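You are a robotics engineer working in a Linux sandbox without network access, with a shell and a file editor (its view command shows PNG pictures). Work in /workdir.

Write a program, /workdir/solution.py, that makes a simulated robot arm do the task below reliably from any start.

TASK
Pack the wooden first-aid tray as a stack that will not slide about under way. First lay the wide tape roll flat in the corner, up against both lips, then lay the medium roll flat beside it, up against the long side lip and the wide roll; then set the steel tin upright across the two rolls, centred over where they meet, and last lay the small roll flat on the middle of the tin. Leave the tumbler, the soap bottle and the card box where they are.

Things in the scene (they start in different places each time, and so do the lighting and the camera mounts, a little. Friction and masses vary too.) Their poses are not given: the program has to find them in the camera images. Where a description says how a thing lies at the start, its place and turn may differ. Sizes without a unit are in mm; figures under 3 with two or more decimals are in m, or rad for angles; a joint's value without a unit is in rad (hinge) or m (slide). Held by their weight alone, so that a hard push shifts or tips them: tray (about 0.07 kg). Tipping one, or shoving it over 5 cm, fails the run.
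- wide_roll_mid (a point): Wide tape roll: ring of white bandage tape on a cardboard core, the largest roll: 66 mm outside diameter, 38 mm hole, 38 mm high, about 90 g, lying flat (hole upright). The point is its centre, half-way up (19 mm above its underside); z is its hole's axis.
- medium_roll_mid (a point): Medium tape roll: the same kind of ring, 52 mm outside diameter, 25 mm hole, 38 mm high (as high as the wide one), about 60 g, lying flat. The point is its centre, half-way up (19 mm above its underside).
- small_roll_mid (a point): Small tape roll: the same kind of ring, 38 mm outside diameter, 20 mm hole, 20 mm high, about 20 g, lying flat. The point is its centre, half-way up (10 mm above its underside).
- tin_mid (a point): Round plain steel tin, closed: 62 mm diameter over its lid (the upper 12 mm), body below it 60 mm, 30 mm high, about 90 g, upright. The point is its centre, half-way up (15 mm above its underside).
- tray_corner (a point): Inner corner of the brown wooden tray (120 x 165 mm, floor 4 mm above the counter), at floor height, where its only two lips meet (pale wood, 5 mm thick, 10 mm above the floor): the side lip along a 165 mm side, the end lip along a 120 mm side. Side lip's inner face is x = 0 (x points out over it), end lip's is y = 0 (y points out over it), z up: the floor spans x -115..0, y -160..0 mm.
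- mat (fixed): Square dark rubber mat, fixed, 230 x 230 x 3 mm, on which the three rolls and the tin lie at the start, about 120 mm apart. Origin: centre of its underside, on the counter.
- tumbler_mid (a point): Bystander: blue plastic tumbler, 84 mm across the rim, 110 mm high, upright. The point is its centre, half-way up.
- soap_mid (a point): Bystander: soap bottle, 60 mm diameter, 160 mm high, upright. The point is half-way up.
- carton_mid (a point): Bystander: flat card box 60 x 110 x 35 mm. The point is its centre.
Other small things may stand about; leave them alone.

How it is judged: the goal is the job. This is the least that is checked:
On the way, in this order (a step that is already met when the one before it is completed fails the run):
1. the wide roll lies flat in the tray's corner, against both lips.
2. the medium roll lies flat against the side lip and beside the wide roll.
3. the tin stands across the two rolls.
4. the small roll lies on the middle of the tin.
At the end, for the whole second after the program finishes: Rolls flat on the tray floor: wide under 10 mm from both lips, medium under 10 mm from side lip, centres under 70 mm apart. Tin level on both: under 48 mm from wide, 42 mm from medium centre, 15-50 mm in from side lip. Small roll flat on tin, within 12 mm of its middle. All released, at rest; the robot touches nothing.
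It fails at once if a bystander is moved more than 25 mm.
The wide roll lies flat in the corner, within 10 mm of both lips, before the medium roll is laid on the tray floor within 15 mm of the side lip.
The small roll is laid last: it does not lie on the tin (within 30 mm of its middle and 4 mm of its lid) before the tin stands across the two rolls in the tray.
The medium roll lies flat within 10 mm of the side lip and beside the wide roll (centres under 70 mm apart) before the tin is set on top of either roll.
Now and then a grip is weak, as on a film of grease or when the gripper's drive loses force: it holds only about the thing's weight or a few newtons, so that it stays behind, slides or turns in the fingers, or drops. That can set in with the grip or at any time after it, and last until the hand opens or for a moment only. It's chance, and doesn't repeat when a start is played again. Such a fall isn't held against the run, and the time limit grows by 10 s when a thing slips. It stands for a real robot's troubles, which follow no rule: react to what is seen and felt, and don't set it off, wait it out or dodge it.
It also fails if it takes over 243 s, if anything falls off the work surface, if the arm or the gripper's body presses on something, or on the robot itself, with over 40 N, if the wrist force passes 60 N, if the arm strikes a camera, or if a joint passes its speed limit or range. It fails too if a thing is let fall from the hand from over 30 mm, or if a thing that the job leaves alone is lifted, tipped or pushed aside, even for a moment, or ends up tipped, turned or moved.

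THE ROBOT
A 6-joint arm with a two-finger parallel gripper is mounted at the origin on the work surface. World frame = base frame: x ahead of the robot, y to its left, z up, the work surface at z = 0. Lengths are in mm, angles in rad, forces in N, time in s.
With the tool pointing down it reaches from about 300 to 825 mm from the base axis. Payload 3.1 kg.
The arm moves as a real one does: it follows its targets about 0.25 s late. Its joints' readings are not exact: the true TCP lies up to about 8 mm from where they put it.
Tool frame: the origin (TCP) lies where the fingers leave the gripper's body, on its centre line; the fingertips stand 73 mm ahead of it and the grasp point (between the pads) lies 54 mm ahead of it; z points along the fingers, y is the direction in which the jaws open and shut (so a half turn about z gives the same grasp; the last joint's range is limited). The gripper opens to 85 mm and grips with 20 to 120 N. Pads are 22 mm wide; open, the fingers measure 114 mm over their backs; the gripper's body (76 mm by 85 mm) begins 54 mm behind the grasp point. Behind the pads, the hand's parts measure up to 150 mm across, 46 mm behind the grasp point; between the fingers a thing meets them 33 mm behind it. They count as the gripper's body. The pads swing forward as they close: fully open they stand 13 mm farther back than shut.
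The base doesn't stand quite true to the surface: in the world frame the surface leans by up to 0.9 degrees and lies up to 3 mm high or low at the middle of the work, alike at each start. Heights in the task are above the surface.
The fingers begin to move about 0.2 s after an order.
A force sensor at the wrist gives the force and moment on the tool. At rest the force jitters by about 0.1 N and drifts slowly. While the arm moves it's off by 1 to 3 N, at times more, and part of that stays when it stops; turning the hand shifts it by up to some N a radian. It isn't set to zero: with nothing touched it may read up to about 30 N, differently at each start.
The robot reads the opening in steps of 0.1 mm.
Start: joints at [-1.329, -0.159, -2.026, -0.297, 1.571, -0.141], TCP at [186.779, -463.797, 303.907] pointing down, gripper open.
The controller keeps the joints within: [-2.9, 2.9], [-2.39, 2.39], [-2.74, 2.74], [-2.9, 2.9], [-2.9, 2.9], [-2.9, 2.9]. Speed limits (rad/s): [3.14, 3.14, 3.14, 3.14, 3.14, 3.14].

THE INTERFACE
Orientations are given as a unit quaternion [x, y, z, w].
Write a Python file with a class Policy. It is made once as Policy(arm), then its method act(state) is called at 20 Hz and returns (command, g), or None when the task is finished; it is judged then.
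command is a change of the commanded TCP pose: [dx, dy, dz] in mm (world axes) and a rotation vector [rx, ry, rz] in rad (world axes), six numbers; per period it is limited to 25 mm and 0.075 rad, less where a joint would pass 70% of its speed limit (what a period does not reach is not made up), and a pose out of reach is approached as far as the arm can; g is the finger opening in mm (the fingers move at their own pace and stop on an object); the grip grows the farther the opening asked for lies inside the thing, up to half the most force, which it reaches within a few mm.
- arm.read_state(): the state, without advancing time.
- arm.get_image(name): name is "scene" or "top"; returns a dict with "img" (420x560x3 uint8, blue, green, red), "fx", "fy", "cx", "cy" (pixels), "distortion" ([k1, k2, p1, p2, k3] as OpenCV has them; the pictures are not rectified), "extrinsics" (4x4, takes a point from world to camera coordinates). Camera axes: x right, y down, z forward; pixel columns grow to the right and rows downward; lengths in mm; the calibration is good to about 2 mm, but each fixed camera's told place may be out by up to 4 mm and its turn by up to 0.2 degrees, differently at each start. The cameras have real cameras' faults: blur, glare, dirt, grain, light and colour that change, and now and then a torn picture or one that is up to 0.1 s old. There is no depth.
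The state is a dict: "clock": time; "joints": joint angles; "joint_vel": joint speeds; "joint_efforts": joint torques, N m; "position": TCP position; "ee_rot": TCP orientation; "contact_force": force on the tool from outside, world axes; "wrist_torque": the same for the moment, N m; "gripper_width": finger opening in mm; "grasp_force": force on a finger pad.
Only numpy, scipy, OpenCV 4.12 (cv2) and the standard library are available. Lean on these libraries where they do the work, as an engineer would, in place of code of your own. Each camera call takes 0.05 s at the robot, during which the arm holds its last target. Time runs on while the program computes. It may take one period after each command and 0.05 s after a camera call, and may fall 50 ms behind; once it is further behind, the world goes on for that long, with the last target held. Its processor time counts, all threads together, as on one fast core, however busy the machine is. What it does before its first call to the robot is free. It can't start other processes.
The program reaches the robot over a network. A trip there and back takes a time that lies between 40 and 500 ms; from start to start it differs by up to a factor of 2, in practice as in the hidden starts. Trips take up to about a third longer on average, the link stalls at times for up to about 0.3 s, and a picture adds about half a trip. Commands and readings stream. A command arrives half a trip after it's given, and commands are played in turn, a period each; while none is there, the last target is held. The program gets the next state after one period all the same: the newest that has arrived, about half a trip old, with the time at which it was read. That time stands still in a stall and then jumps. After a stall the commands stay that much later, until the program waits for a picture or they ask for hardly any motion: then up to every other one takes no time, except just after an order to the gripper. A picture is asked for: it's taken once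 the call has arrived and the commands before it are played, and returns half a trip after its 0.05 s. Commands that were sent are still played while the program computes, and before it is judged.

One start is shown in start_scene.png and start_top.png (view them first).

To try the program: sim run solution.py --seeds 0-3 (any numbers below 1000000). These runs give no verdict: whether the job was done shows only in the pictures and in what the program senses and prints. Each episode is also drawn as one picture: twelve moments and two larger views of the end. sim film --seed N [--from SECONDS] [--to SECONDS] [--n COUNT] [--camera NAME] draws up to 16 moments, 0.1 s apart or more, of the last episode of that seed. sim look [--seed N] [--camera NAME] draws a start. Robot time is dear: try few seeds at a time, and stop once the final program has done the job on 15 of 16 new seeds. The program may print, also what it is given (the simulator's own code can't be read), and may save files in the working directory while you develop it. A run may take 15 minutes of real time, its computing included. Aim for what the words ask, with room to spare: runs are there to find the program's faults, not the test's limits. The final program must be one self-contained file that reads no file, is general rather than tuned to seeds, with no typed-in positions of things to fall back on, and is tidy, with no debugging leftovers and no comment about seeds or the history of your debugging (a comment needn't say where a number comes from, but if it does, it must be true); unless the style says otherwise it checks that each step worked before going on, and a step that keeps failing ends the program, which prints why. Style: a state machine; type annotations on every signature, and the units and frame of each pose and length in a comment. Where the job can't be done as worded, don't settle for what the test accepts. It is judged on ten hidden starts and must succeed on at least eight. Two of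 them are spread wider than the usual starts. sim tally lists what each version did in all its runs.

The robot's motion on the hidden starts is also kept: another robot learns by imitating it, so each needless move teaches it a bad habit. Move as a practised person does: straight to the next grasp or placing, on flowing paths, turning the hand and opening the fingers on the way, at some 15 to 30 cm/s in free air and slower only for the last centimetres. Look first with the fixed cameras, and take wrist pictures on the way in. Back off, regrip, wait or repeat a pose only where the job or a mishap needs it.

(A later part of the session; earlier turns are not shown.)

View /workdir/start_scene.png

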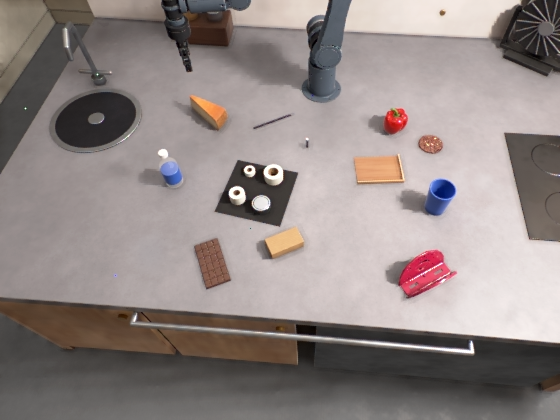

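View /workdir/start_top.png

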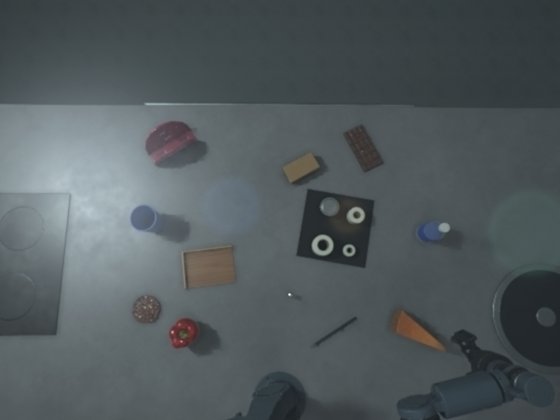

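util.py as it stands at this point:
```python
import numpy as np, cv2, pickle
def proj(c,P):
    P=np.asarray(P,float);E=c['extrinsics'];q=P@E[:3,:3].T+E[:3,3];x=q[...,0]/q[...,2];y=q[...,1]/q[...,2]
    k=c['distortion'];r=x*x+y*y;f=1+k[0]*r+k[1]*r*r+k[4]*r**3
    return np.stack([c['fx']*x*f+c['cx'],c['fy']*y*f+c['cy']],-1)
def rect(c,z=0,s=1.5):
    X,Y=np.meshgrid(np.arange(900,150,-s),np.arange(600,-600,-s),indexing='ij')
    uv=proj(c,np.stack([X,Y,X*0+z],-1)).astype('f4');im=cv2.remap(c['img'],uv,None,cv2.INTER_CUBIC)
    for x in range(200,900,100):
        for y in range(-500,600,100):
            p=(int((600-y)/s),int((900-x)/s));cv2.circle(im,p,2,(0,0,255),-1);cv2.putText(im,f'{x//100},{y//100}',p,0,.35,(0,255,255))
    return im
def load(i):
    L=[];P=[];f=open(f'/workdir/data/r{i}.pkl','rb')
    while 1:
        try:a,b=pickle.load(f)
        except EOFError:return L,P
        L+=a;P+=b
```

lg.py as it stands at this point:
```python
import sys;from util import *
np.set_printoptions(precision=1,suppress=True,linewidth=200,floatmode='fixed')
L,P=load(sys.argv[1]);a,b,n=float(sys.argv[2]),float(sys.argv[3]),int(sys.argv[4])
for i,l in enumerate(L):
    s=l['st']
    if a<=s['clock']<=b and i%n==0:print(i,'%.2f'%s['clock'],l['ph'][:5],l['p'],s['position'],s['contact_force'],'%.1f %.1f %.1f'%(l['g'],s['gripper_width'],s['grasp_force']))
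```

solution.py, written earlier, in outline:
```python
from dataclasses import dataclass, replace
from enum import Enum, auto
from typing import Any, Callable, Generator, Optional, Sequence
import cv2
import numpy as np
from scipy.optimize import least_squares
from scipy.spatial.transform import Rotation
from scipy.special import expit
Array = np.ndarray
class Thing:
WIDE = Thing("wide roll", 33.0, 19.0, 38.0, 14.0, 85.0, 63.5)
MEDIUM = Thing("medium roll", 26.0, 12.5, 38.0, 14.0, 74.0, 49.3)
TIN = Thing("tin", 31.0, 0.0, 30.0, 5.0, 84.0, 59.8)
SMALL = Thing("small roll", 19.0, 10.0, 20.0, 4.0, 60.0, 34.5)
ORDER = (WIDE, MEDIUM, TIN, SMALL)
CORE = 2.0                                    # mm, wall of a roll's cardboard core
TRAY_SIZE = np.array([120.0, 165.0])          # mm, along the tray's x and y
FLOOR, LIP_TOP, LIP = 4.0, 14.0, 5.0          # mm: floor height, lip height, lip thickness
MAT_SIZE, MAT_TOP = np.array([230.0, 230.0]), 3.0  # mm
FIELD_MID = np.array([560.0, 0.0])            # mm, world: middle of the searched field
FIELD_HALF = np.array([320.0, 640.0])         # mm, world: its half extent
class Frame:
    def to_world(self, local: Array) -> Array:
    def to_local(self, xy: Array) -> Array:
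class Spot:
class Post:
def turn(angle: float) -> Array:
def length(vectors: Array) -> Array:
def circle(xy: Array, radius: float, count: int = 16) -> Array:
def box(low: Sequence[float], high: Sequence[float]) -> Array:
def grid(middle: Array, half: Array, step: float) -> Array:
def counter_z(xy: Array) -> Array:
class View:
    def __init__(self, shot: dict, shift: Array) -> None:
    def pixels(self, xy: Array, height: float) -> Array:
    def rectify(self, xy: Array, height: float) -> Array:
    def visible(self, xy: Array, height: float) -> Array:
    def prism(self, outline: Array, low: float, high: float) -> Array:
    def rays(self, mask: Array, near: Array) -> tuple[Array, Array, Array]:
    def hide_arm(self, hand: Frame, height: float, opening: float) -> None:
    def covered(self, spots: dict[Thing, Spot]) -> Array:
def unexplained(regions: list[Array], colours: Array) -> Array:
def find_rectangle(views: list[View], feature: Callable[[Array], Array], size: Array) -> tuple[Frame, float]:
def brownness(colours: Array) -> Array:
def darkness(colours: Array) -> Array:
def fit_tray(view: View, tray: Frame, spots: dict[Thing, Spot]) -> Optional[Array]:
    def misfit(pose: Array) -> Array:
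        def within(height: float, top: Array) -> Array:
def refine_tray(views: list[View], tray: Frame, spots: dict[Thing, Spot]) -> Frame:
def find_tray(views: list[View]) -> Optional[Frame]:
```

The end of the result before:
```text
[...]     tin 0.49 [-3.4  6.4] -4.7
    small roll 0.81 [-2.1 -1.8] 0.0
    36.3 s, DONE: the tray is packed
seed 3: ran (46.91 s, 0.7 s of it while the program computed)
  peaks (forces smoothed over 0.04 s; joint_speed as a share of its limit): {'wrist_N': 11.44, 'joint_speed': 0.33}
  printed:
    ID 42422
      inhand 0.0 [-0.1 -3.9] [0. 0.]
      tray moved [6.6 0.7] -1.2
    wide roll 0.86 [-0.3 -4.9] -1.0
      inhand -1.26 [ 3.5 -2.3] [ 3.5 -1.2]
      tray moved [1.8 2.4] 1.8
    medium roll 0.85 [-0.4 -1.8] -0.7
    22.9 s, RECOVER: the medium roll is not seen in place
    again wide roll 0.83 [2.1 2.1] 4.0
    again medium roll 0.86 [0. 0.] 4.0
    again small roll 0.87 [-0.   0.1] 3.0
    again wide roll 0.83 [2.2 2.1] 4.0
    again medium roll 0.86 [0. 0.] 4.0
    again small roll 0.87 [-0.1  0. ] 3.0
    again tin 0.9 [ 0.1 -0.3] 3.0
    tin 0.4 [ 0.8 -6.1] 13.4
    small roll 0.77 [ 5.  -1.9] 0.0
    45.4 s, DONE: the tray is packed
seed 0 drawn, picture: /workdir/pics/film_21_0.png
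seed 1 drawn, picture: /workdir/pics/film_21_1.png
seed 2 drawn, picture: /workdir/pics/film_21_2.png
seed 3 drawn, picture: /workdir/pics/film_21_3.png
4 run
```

```bash
cd /workdir; cat > an.py <<'E'
import os,sys;os.environ['OPENBLAS_NUM_THREADS']='1'
from solution import *;from util import load
np.set_printoptions(precision=1,suppress=True,linewidth=220,floatmode='fixed')
TH={t.name:t for t in ORDER};rows=[]
for i in sys.argv[1:]:
  L,P=load(i);o=[]
  for n,c,st,k in P[2:]:
    if k>=len(L):k=len(L)-1
    if L[k-1]['ph'] not in('grip','inspect'):continue
    r=[j for j in range(k) if L[j]['ph'] in('release','recover')]
    if not r or L[r[-1]]['ph']!='release':continue
    l=L[r[-1]];th=TH[l['thing']];v=View(c,l['par']*(-1 if n=='top' else 1));F=Frame(*l['tray'])
    S={TH[a]:Spot(*b) for a,b in l['spots'].items()}
    s,sc=search([v],th,S[th],np.full(2,15.),{});xy=fit_thing(v,th,s,{});H=Frame(l['pose'][:2],l['pose'][3])
    t=fit_tray(v,F,S)
    if t is None:t=[*F.xy,F.yaw]
    T=Frame(np.array(t[:2]),t[2])
    print(i,th.name[:4],n[:3],l['pose'],'obj-hand',xy-H.xy,'coarse',s.xy-H.xy,'%.2f'%sc,'bias',l['bias'],l['inh'],'in tray',T.to_local(xy),'tray mv',F.to_local(T.xy))
    G=grid(np.array([-40,-60]),np.array([60,80]),.6);im=np.clip(v.rectify(T.to_world(G),s.base+th.height)*110,0,255).astype('u1')
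    for p in T.to_local(circle(xy,th.radius,24)):im[tuple(np.clip(np.round((p-G[0,0])/.6).astype(int),0,np.array(im.shape[:2])-1))]=(0,0,255)
    o.append(im)
  rows.append(np.hstack((o[-7:]+[o[0]*0]*7)[:7]))
cv2.imwrite('z.png',np.vstack(rows))
E
python3 an.py 92383 94371 25457 42422; python3 lg.py 94371 7.3 10.6 1
```

View /workdir/z.png

```text
92383 wide top [527.6 -73.4  84.7  -0.2] obj-hand [-2.3 -5.8] coarse [-4.8 -4.1] 0.95 bias [-0.1 -0.6] [0.0 0.0] in tray [-31.8 -39.1] tray mv [0.2 1.9]
92383 wide sce [527.6 -73.4  84.7  -0.2] obj-hand [-1.3 -5.7] coarse [ 0.2 -6.6] 0.90 bias [-0.1 -0.6] [0.0 0.0] in tray [-31.9 -37.7] tray mv [1.4 0.8]
92383 wide top [528.5 -70.6  84.7   0.2] obj-hand [-0.5 -4.7] coarse [-1.7 -4.0] 0.96 bias [ 4.1 -2.2] [-3.8  0.0] in tray [-37.8 -34.8] tray mv [ 7.3 -0.5]
92383 wide sce [528.5 -70.6  84.7   0.2] obj-hand [ 0.8 -4.6] coarse [ 0.8 -4.0] 0.94 bias [ 4.1 -2.2] [-3.8  0.0] in tray [-37.4 -32.4] tray mv [ 8.4 -2.6]
92383 medi top [ 506.0 -127.9   87.9    1.2] obj-hand [-2.5 -2.8] coarse [-4.8 -1.6] 0.92 bias [ 5.5 -2.2] [-0.5  0.0] in tray [-30.5 -94.0] tray mv [-0.0 -0.5]
92383 medi sce [ 506.0 -127.9   87.9    1.2] obj-hand [-1.0 -2.8] coarse [-2.3 -4.1] 0.89 bias [ 5.5 -2.2] [-0.5  0.0] in tray [-30.1 -92.4] tray mv [ 1.1 -1.4]
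92383 tin top [ 509.5 -104.0  114.8    1.2] obj-hand [ -8.7 -13.1] coarse [ -8.0 -13.2] 0.52 bias [ 5.5 -2.2] [0.0 0.0] in tray [-38.4 -82.7] tray mv [-2.0 -0.6]
92383 tin sce [ 509.5 -104.0  114.8    1.2] obj-hand [ 1.3 -3.7] coarse [-0.5 -3.2] 0.60 bias [ 5.5 -2.2] [0.0 0.0] in tray [-37.5 -69.2] tray mv [ 1.1 -1.0]
92383 smal sce [ 505.3 -108.1  148.1    1.2] obj-hand [ 0.8 -1.9] coarse [ 1.5 -1.2] 0.86 bias [ 5.5 -2.2] [0.0 0.0] in tray [-40.3 -74.1] tray mv [ 0.6 -0.1]
94371 wide top [567.5 282.5  84.7  -0.5] obj-hand [ 3.1 -4.2] coarse [ 3.6 -5.3] 0.93 bias [-0.4 -0.7] [0.0 0.0] in tray [-34.4 -38.9] tray mv [3.9 2.8]
94371 wide sce [567.5 282.5  84.7  -0.5] obj-hand [ 3.6 -4.6] coarse [ 3.6 -5.3] 0.86 bias [-0.4 -0.7] [0.0 0.0] in tray [-32.6 -37.9] tray mv [2.8 0.7]
94371 wide top [570.0 286.2  84.7  -0.2] obj-hand [ 0.5 -5.2] coarse [ 0.8 -6.4] 0.92 bias [ 0.8 -2.1] [-1.4  0.0] in tray [-33.2 -35.5] tray mv [0.9 0.2]
94371 wide sce [570.0 286.2  84.7  -0.2] obj-hand [ 1.1 -5.8] coarse [ 0.8 -6.4] 0.85 bias [ 0.8 -2.1] [-1.4  0.0] in tray [-32.5 -34.9] tray mv [ 0.8 -1.6]
94371 medi top [602.1 234.5  87.9  -1.0] obj-hand [ 3.8 -4.0] coarse [ 4.2 -4.7] 0.91 bias [ 0.8 -2.1] [-0.0  0.0] in tray [-26.5 -95.3] tray mv [2.3 0.1]
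94371 medi sce [602.1 234.5  87.9  -1.0] obj-hand [ 4.2 -4.3] coarse [ 4.2 -4.7] 0.89 bias [ 0.8 -2.1] [-0.0  0.0] in tray [-26.3 -96.6] tray mv [2.8 0.9]
94371 tin top [589.7 254.7 114.8  -1.0] obj-hand [-20.6  19.5] coarse [-10.2  11.9] 0.30 bias [ 0.8 -2.1] [0.0 0.0] in tray [-39.5 -39.6] tray mv [-0.8 -0.6]
94371 tin sce [589.7 254.7 114.8  -1.0] obj-hand [ 4.6 -5.3] coarse [ 4.8 -5.6] 0.66 bias [ 0.8 -2.1] [0.0 0.0] in tray [-28.4 -73.5] tray mv [-0.2 -0.1]
94371 smal sce [589.5 252.5 148.1  -1.0] obj-hand [ 3.0 -2.4] coarse [ 1.8 -1.1] 0.73 bias [ 0.8 -2.1] [0.0 0.0] in tray [-29.6 -72.0] tray mv [-0.4 -0.1]
25457 wide top [ 469.0 -267.7   84.7   -0.1] obj-hand [-3.9 -3.9] coarse [-4.7 -2.8] 0.95 bias [-0.1 -1.7] [-0.0  0.0] in tray [-36.4 -36.4] tray mv [2.2 0.9]
25457 wide sce [ 469.0 -267.7   84.7   -0.1] obj-hand [-2.5 -2.7] coarse [-2.2 -2.8] 0.89 bias [-0.1 -1.7] [-0.0  0.0] in tray [-35.0 -34.9] tray mv [1.7 1.0]
25457 medi top [ 452.9 -325.8   87.9    1.3] obj-hand [-5.7 -2.6] coarse [-5.2 -3.3] 0.92 bias [-0.1 -1.7] [ 0.0 -0.0] in tray [-30.8 -95.6] tray mv [ 1.0 -0.1]
25457 medi sce [ 452.9 -325.8   87.9    1.3] obj-hand [-4.1 -1.3] coarse [-2.7 -3.3] 0.88 bias [-0.1 -1.7] [ 0.0 -0.0] in tray [-29.3 -94.0] tray mv [0.8 0.0]
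25457 tin top [ 456.0 -301.0  114.8    1.3] obj-hand [ -7.0 -10.0] coarse [ -8.6 -10.2] 0.37 bias [-0.1 -1.7] [0.0 0.0] in tray [-36.1 -78.4] tray mv [ 0.8 -1.0]
25457 tin sce [ 456.0 -301.0  114.8    1.3] obj-hand [1.2 0.5] coarse [-1.1 -0.2] 0.63 bias [-0.1 -1.7] [0.0 0.0] in tray [-32.6 -66.0] tray mv [-0.0 -0.3]
25457 smal sce [ 455.4 -293.8  148.1    1.3] obj-hand [-2.8 -2.4] coarse [-1.6 -3.2] 0.81 bias [-0.1 -1.7] [0.0 0.0] in tray [-38.4 -63.8] tray mv [ 0.1 -0.4]
42422 wide top [487.2 315.0  84.7   0.0] obj-hand [ 4.2 -6.8] coarse [ 3.4 -8.0] 0.94 bias [ 0.0 -3.7] [0.0 0.0] in tray [-34.2 -38.2] tray mv [6.9 2.6]
42422 wide sce [487.2 315.0  84.7   0.0] obj-hand [ 5.2 -9.2] coarse [ 5.9 -8.0] 0.77 bias [ 0.0 -3.7] [0.0 0.0] in tray [-32.3 -38.5] tray mv [6.1 0.1]
42422 medi top [504.5 254.2  87.9  -1.3] obj-hand [ 2.3 -4.9] coarse [ 2.1 -6.3] 0.94 bias [-0.9 -3.7] [0.3 0.0] in tray [-27.4 -99.4] tray mv [2.1 4.0]
42422 medi sce [504.5 254.2  87.9  -1.3] obj-hand [ 3.0 -7.2] coarse [ 4.6 -6.3] 0.76 bias [-0.9 -3.7] [0.3 0.0] in tray [-25.4 -98.7] tray mv [1.7 0.6]
42422 tin top [502.2 278.8 114.8  -1.3] obj-hand [ 5.4 -6.5] coarse [ 3.1 -4.7] 0.45 bias [-0.9 -3.7] [0.0 0.0] in tray [-23.7 -76.2] tray mv [-0.5  1.3]
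42422 tin sce [502.2 278.8 114.8  -1.3] obj-hand [ -5.8 -13.8] coarse [ 5.6 -9.7] 0.37 bias [-0.9 -3.7] [0.0 0.0] in tray [-34.8 -79.9] tray mv [-0.1 -1.6]
42422 smal sce [503.5 272.7 148.1  -1.3] obj-hand [ 4.3 -5.2] coarse [ 5.1 -5.2] 0.77 bias [-0.9 -3.7] [0.0 0.0] in tray [-23.2 -78.3] tray mv [-0.3 -1.6]
109 7.31 carry [570.2 176.8 144.6] [589.6 -28.2 145.8] [ 0.0 -5.6 -2.9] 63.5 64.2 39.7
110 7.36 carry [569.0 190.6 144.5] [588.5 -14.6 145.8] [-1.4 -4.0 -1.9] 63.5 64.2 39.7
111 7.40 carry [567.8 204.3 144.1] [587.5  -3.2 145.8] [ 0.4 -5.4 -2.6] 63.5 64.2 39.7
112 7.45 carry [566.6 218.0 142.8] [586.4  10.5 145.8] [ 1.9 -4.0 -0.8] 63.5 64.2 39.7
113 7.50 carry [565.4 231.5 140.5] [585.2  24.2 145.8] [ 1.1 -5.2 -1.3] 63.5 64.2 39.7
114 7.56 carry [564.4 243.5 137.4] [583.9  40.1 145.8] [ 0.0 -4.6 -3.5] 63.5 64.2 39.7
115 7.61 carry [563.5 253.2 133.7] [582.7  53.8 145.7] [ 0.7 -4.4 -4.0] 63.5 64.2 39.7
116 7.66 carry [562.8 260.7 129.7] [581.3  67.5 145.8] [-0.2 -5.7 -2.0] 63.5 64.2 39.7
117 7.72 carry [562.4 265.9 125.7] [578.8  85.8 145.7] [ 1.4 -4.6 -2.2] 63.5 64.2 39.7
118 7.78 carry [562.1 269.1 122.2] [576.7  99.4 145.7] [ 0.1 -5.3 -1.9] 63.5 64.2 39.7
119 7.83 carry [561.9 271.2 118.3] [575.2 115.4 146.4] [-0.9 -2.7 -0.9] 63.5 64.2 39.7
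120 7.88 carry [561.9 271.8 114.1] [574.3 129.1 147.1] [ 1.2 -3.2 -3.5] 63.5 64.2 39.7
121 7.93 carry [561.9 271.8 111.4] [573.5 142.8 147.7] [ 0.9 -5.1 -1.4] 63.5 64.2 39.7
122 7.97 carry [561.9 271.8 109.4] [572.8 151.9 147.8] [ 1.7 -2.9 -2.2] 63.5 64.2 39.7
123 8.02 carry [561.9 271.8 107.4] [571.6 165.6 147.6] [ 0.0 -2.4 -1.2] 63.5 64.2 39.7
124 8.07 carry [561.9 271.8 105.4] [570.5 179.3 147.2] [-0.9 -1.5 -3.1] 64.9 64.2 39.7
125 8.12 carry [561.9 271.8 103.5] [569.4 192.9 146.4] [ 1.7 -3.0 -2.4] 64.9 64.2 39.7
126 8.17 carry [561.9 271.8 101.5] [568.2 206.1 145.0] [ 1.6 -4.6 -2.7] 64.9 64.2 39.7
127 8.22 carry [561.9 271.8  99.5] [566.7 218.9 142.8] [ 1.6 -2.6 -3.9] 64.9 64.2 39.7
128 8.28 carry [561.9 271.8  97.5] [564.3 233.0 139.0] [ 0.4 -3.2 -2.0] 64.9 64.2 39.7
129 8.32 carry [561.9 271.8  95.5] [561.9 244.7 135.5] [-0.5 -3.4 -3.4] 64.9 64.2 39.7
130 8.38 carry [561.9 271.8  93.6] [560.3 255.2 132.3] [ 0.0 -0.9 -0.9] 64.9 64.2 39.7
131 8.41 carry [561.9 271.8  91.6] [560.6 258.5 130.0] [ 1.9 -3.9 -1.9] 64.9 64.2 39.7
132 8.46 carry [561.9 271.8  89.6] [561.0 262.2 126.2] [ 1.6 -3.9 -3.3] 64.9 64.2 39.7
133 8.51 carry [561.9 271.9  87.6] [560.8 265.7 122.2] [ 1.2 -3.6 -3.2] 64.9 64.2 39.7
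134 8.56 carry [562.2 272.8  86.0] [560.8 267.9 118.5] [ 0.6 -3.0 -3.4] 64.9 64.2 39.7
135 8.61 carry [562.6 274.0  84.4] [561.1 269.1 115.4] [ 1.1 -3.2 -3.6] 64.9 64.2 39.7
136 8.66 carry [563.2 275.6  83.6] [561.3 270.0 112.6] [ 0.3 -3.4 -3.3] 64.9 64.2 39.7
137 8.72 carry [563.8 277.4  83.1] [561.5 270.5 109.7] [ 0.9 -4.1 -3.4] 64.9 64.6 24.5
138 8.77 carry [564.5 279.2  82.6] [561.7 270.8 107.4] [ 1.3 -4.0 -2.9] 64.9 64.9 15.0
139 8.81 carry [565.1 281.0  82.1] [561.8 271.0 105.5] [ 1.4 -4.2 -2.9] 64.9 64.9 14.8
140 8.86 carry [565.2 281.4  80.4] [561.9 271.2 103.4] [ 0.9 -4.6 -2.6] 64.9 64.9 14.8
141 8.91 carry [565.2 281.4  79.5] [562.1 271.4 101.4] [ 0.3 -4.2 -3.5] 64.9 64.9 14.8
142 8.98 relea [565.2 281.4  79.5] [562.3 271.6  98.5] [ 0.9 -4.2 -2.9] 64.9 64.9 14.8
143 9.03 relea [565.2 281.4  79.5] [562.4 271.7  96.6] [ 1.0 -4.3 -3.1] 64.9 64.9 14.8
144 9.08 relea [565.2 281.4  79.5] [562.5 271.8  94.8] [ 1.1 -4.3 -2.9] 64.9 64.9 14.8
145 9.12 relea [565.2 281.4  79.5] [562.6 271.9  93.5] [ 0.8 -4.0 -2.4] 64.9 64.9 14.8
146 9.17 relea [565.2 281.4  79.5] [562.5 272.1  91.4] [ 1.0 -4.0 -2.7] 80.0 64.9 14.8
147 9.22 relea [565.2 281.4  79.5] [562.2 272.5  89.1] [ 1.4 -3.9 -2.2] 80.0 64.9 14.8
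148 9.28 relea [565.2 281.4  79.5] [562.0 273.4  86.4] [ 1.1 -4.0 -3.0] 80.0 64.9 14.8
149 9.33 reach [565.2 281.4  80.4] [562.5 274.6  85.3] [ 0.8 -4.2 -2.7] 80.0 64.9 14.8
150 9.38 reach [565.2 281.4  83.4] [563.2 276.0  84.6] [ 0.3 -4.2 -2.8] 80.0 64.9 14.8
151 9.43 reach [565.2 281.4  88.4] [563.7 277.2  84.0] [ 0.9 -3.6 -2.8] 80.0 64.9 14.8
152 9.47 reach [565.2 281.4  95.3] [564.1 278.4  83.0] [ 0.7 -4.2 -2.9] 80.0 64.9 14.8
153 9.53 reach [565.2 281.4 103.8] [564.4 279.3  82.0] [ 0.6 -4.0 -3.0] 80.0 64.9 14.8
154 9.56 reach [565.2 281.4 111.0] [564.5 279.7  81.4] [ 1.1 -3.6 -2.6] 80.0 64.9 14.8
155 9.61 reach [565.3 279.8 116.0] [564.7 280.2  80.8] [ 0.6 -3.8 -2.8] 80.0 64.9 14.8
156 9.66 reach [565.4 274.8 119.2] [564.8 280.6  80.4] [ 0.8 -4.3 -2.7] 80.0 64.9 14.8
157 9.73 reach [565.5 267.4 121.9] [565.2 281.0  80.2] [ 1.0 -4.1 -1.7] 80.0 64.9 14.9
158 9.78 reach [565.7 257.8 124.2] [565.3 281.1  80.2] [ 1.1 -4.2 -1.7] 74.0 67.4 0.0
159 9.81 reach [565.9 246.2 126.2] [565.3 281.2  80.1] [ 1.0 -4.2 -1.8] 74.0 70.7 0.0
160 9.82 reach [566.2 232.7 127.7] [565.3 281.2  80.1] [ 0.9 -3.9 -1.9] 74.0 73.1 0.0
161 9.88 reach [566.4 218.9 128.7] [565.4 281.3  80.3] [ 1.0 -4.0 -1.5] 74.0 79.2 0.0
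162 9.93 reach [566.7 205.0 129.1] [565.5 281.4  80.4] [ 0.8 -3.9 -1.9] 74.0 80.0 0.0
163 10.02 reach [567.0 191.2 129.2] [564.5 281.0  82.1] [ 1.1 -3.5 -3.6] 74.0 80.0 0.0
164 10.07 reach [567.2 177.3 129.2] [564.5 281.0  86.5] [ 1.7 -3.9 -2.8] 74.0 80.0 0.0
165 10.12 reach [567.5 163.5 129.3] [564.9 281.2  92.8] [ 1.6 -4.6 -1.3] 74.0 80.0 0.0
166 10.17 reach [567.8 149.6 129.4] [565.2 281.3  99.4] [ 0.9 -3.3 -0.6] 74.0 80.0 0.0
167 10.22 reach [568.0 135.8 129.4] [565.2 281.1 105.4] [ 1.1 -4.5 -0.7] 74.0 80.0 0.0
168 10.26 reach [568.3 121.9 129.5] [565.9 279.8 110.7] [ 1.4 -3.8 -0.8] 74.0 80.0 0.0
169 10.31 reach [568.6 108.1 129.5] [567.4 275.7 117.0] [ 3.1 -4.4 -0.7] 74.0 80.0 0.0
170 10.36 reach [568.8  94.2 129.6] [567.8 269.1 121.0] [ 2.3 -3.3 -0.4] 74.0 80.0 0.0
171 10.41 reach [569.1  80.4 129.7] [567.6 260.4 123.2] [ 1.0 -3.8 -2.5] 74.0 74.8 0.0
172 10.46 reach [569.4  66.6 129.7] [567.8 250.1 125.0] [ 1.3 -3.8 -1.3] 74.0 74.0 0.0
173 10.51 reach [569.7  52.7 129.8] [568.2 239.0 127.0] [ 2.4 -5.3 -2.3] 74.0 74.0 0.0
174 10.57 reach [569.9  38.9 129.8] [568.8 223.5 128.6] [ 1.0 -3.5 -2.8] 74.0 74.0 0.0
```

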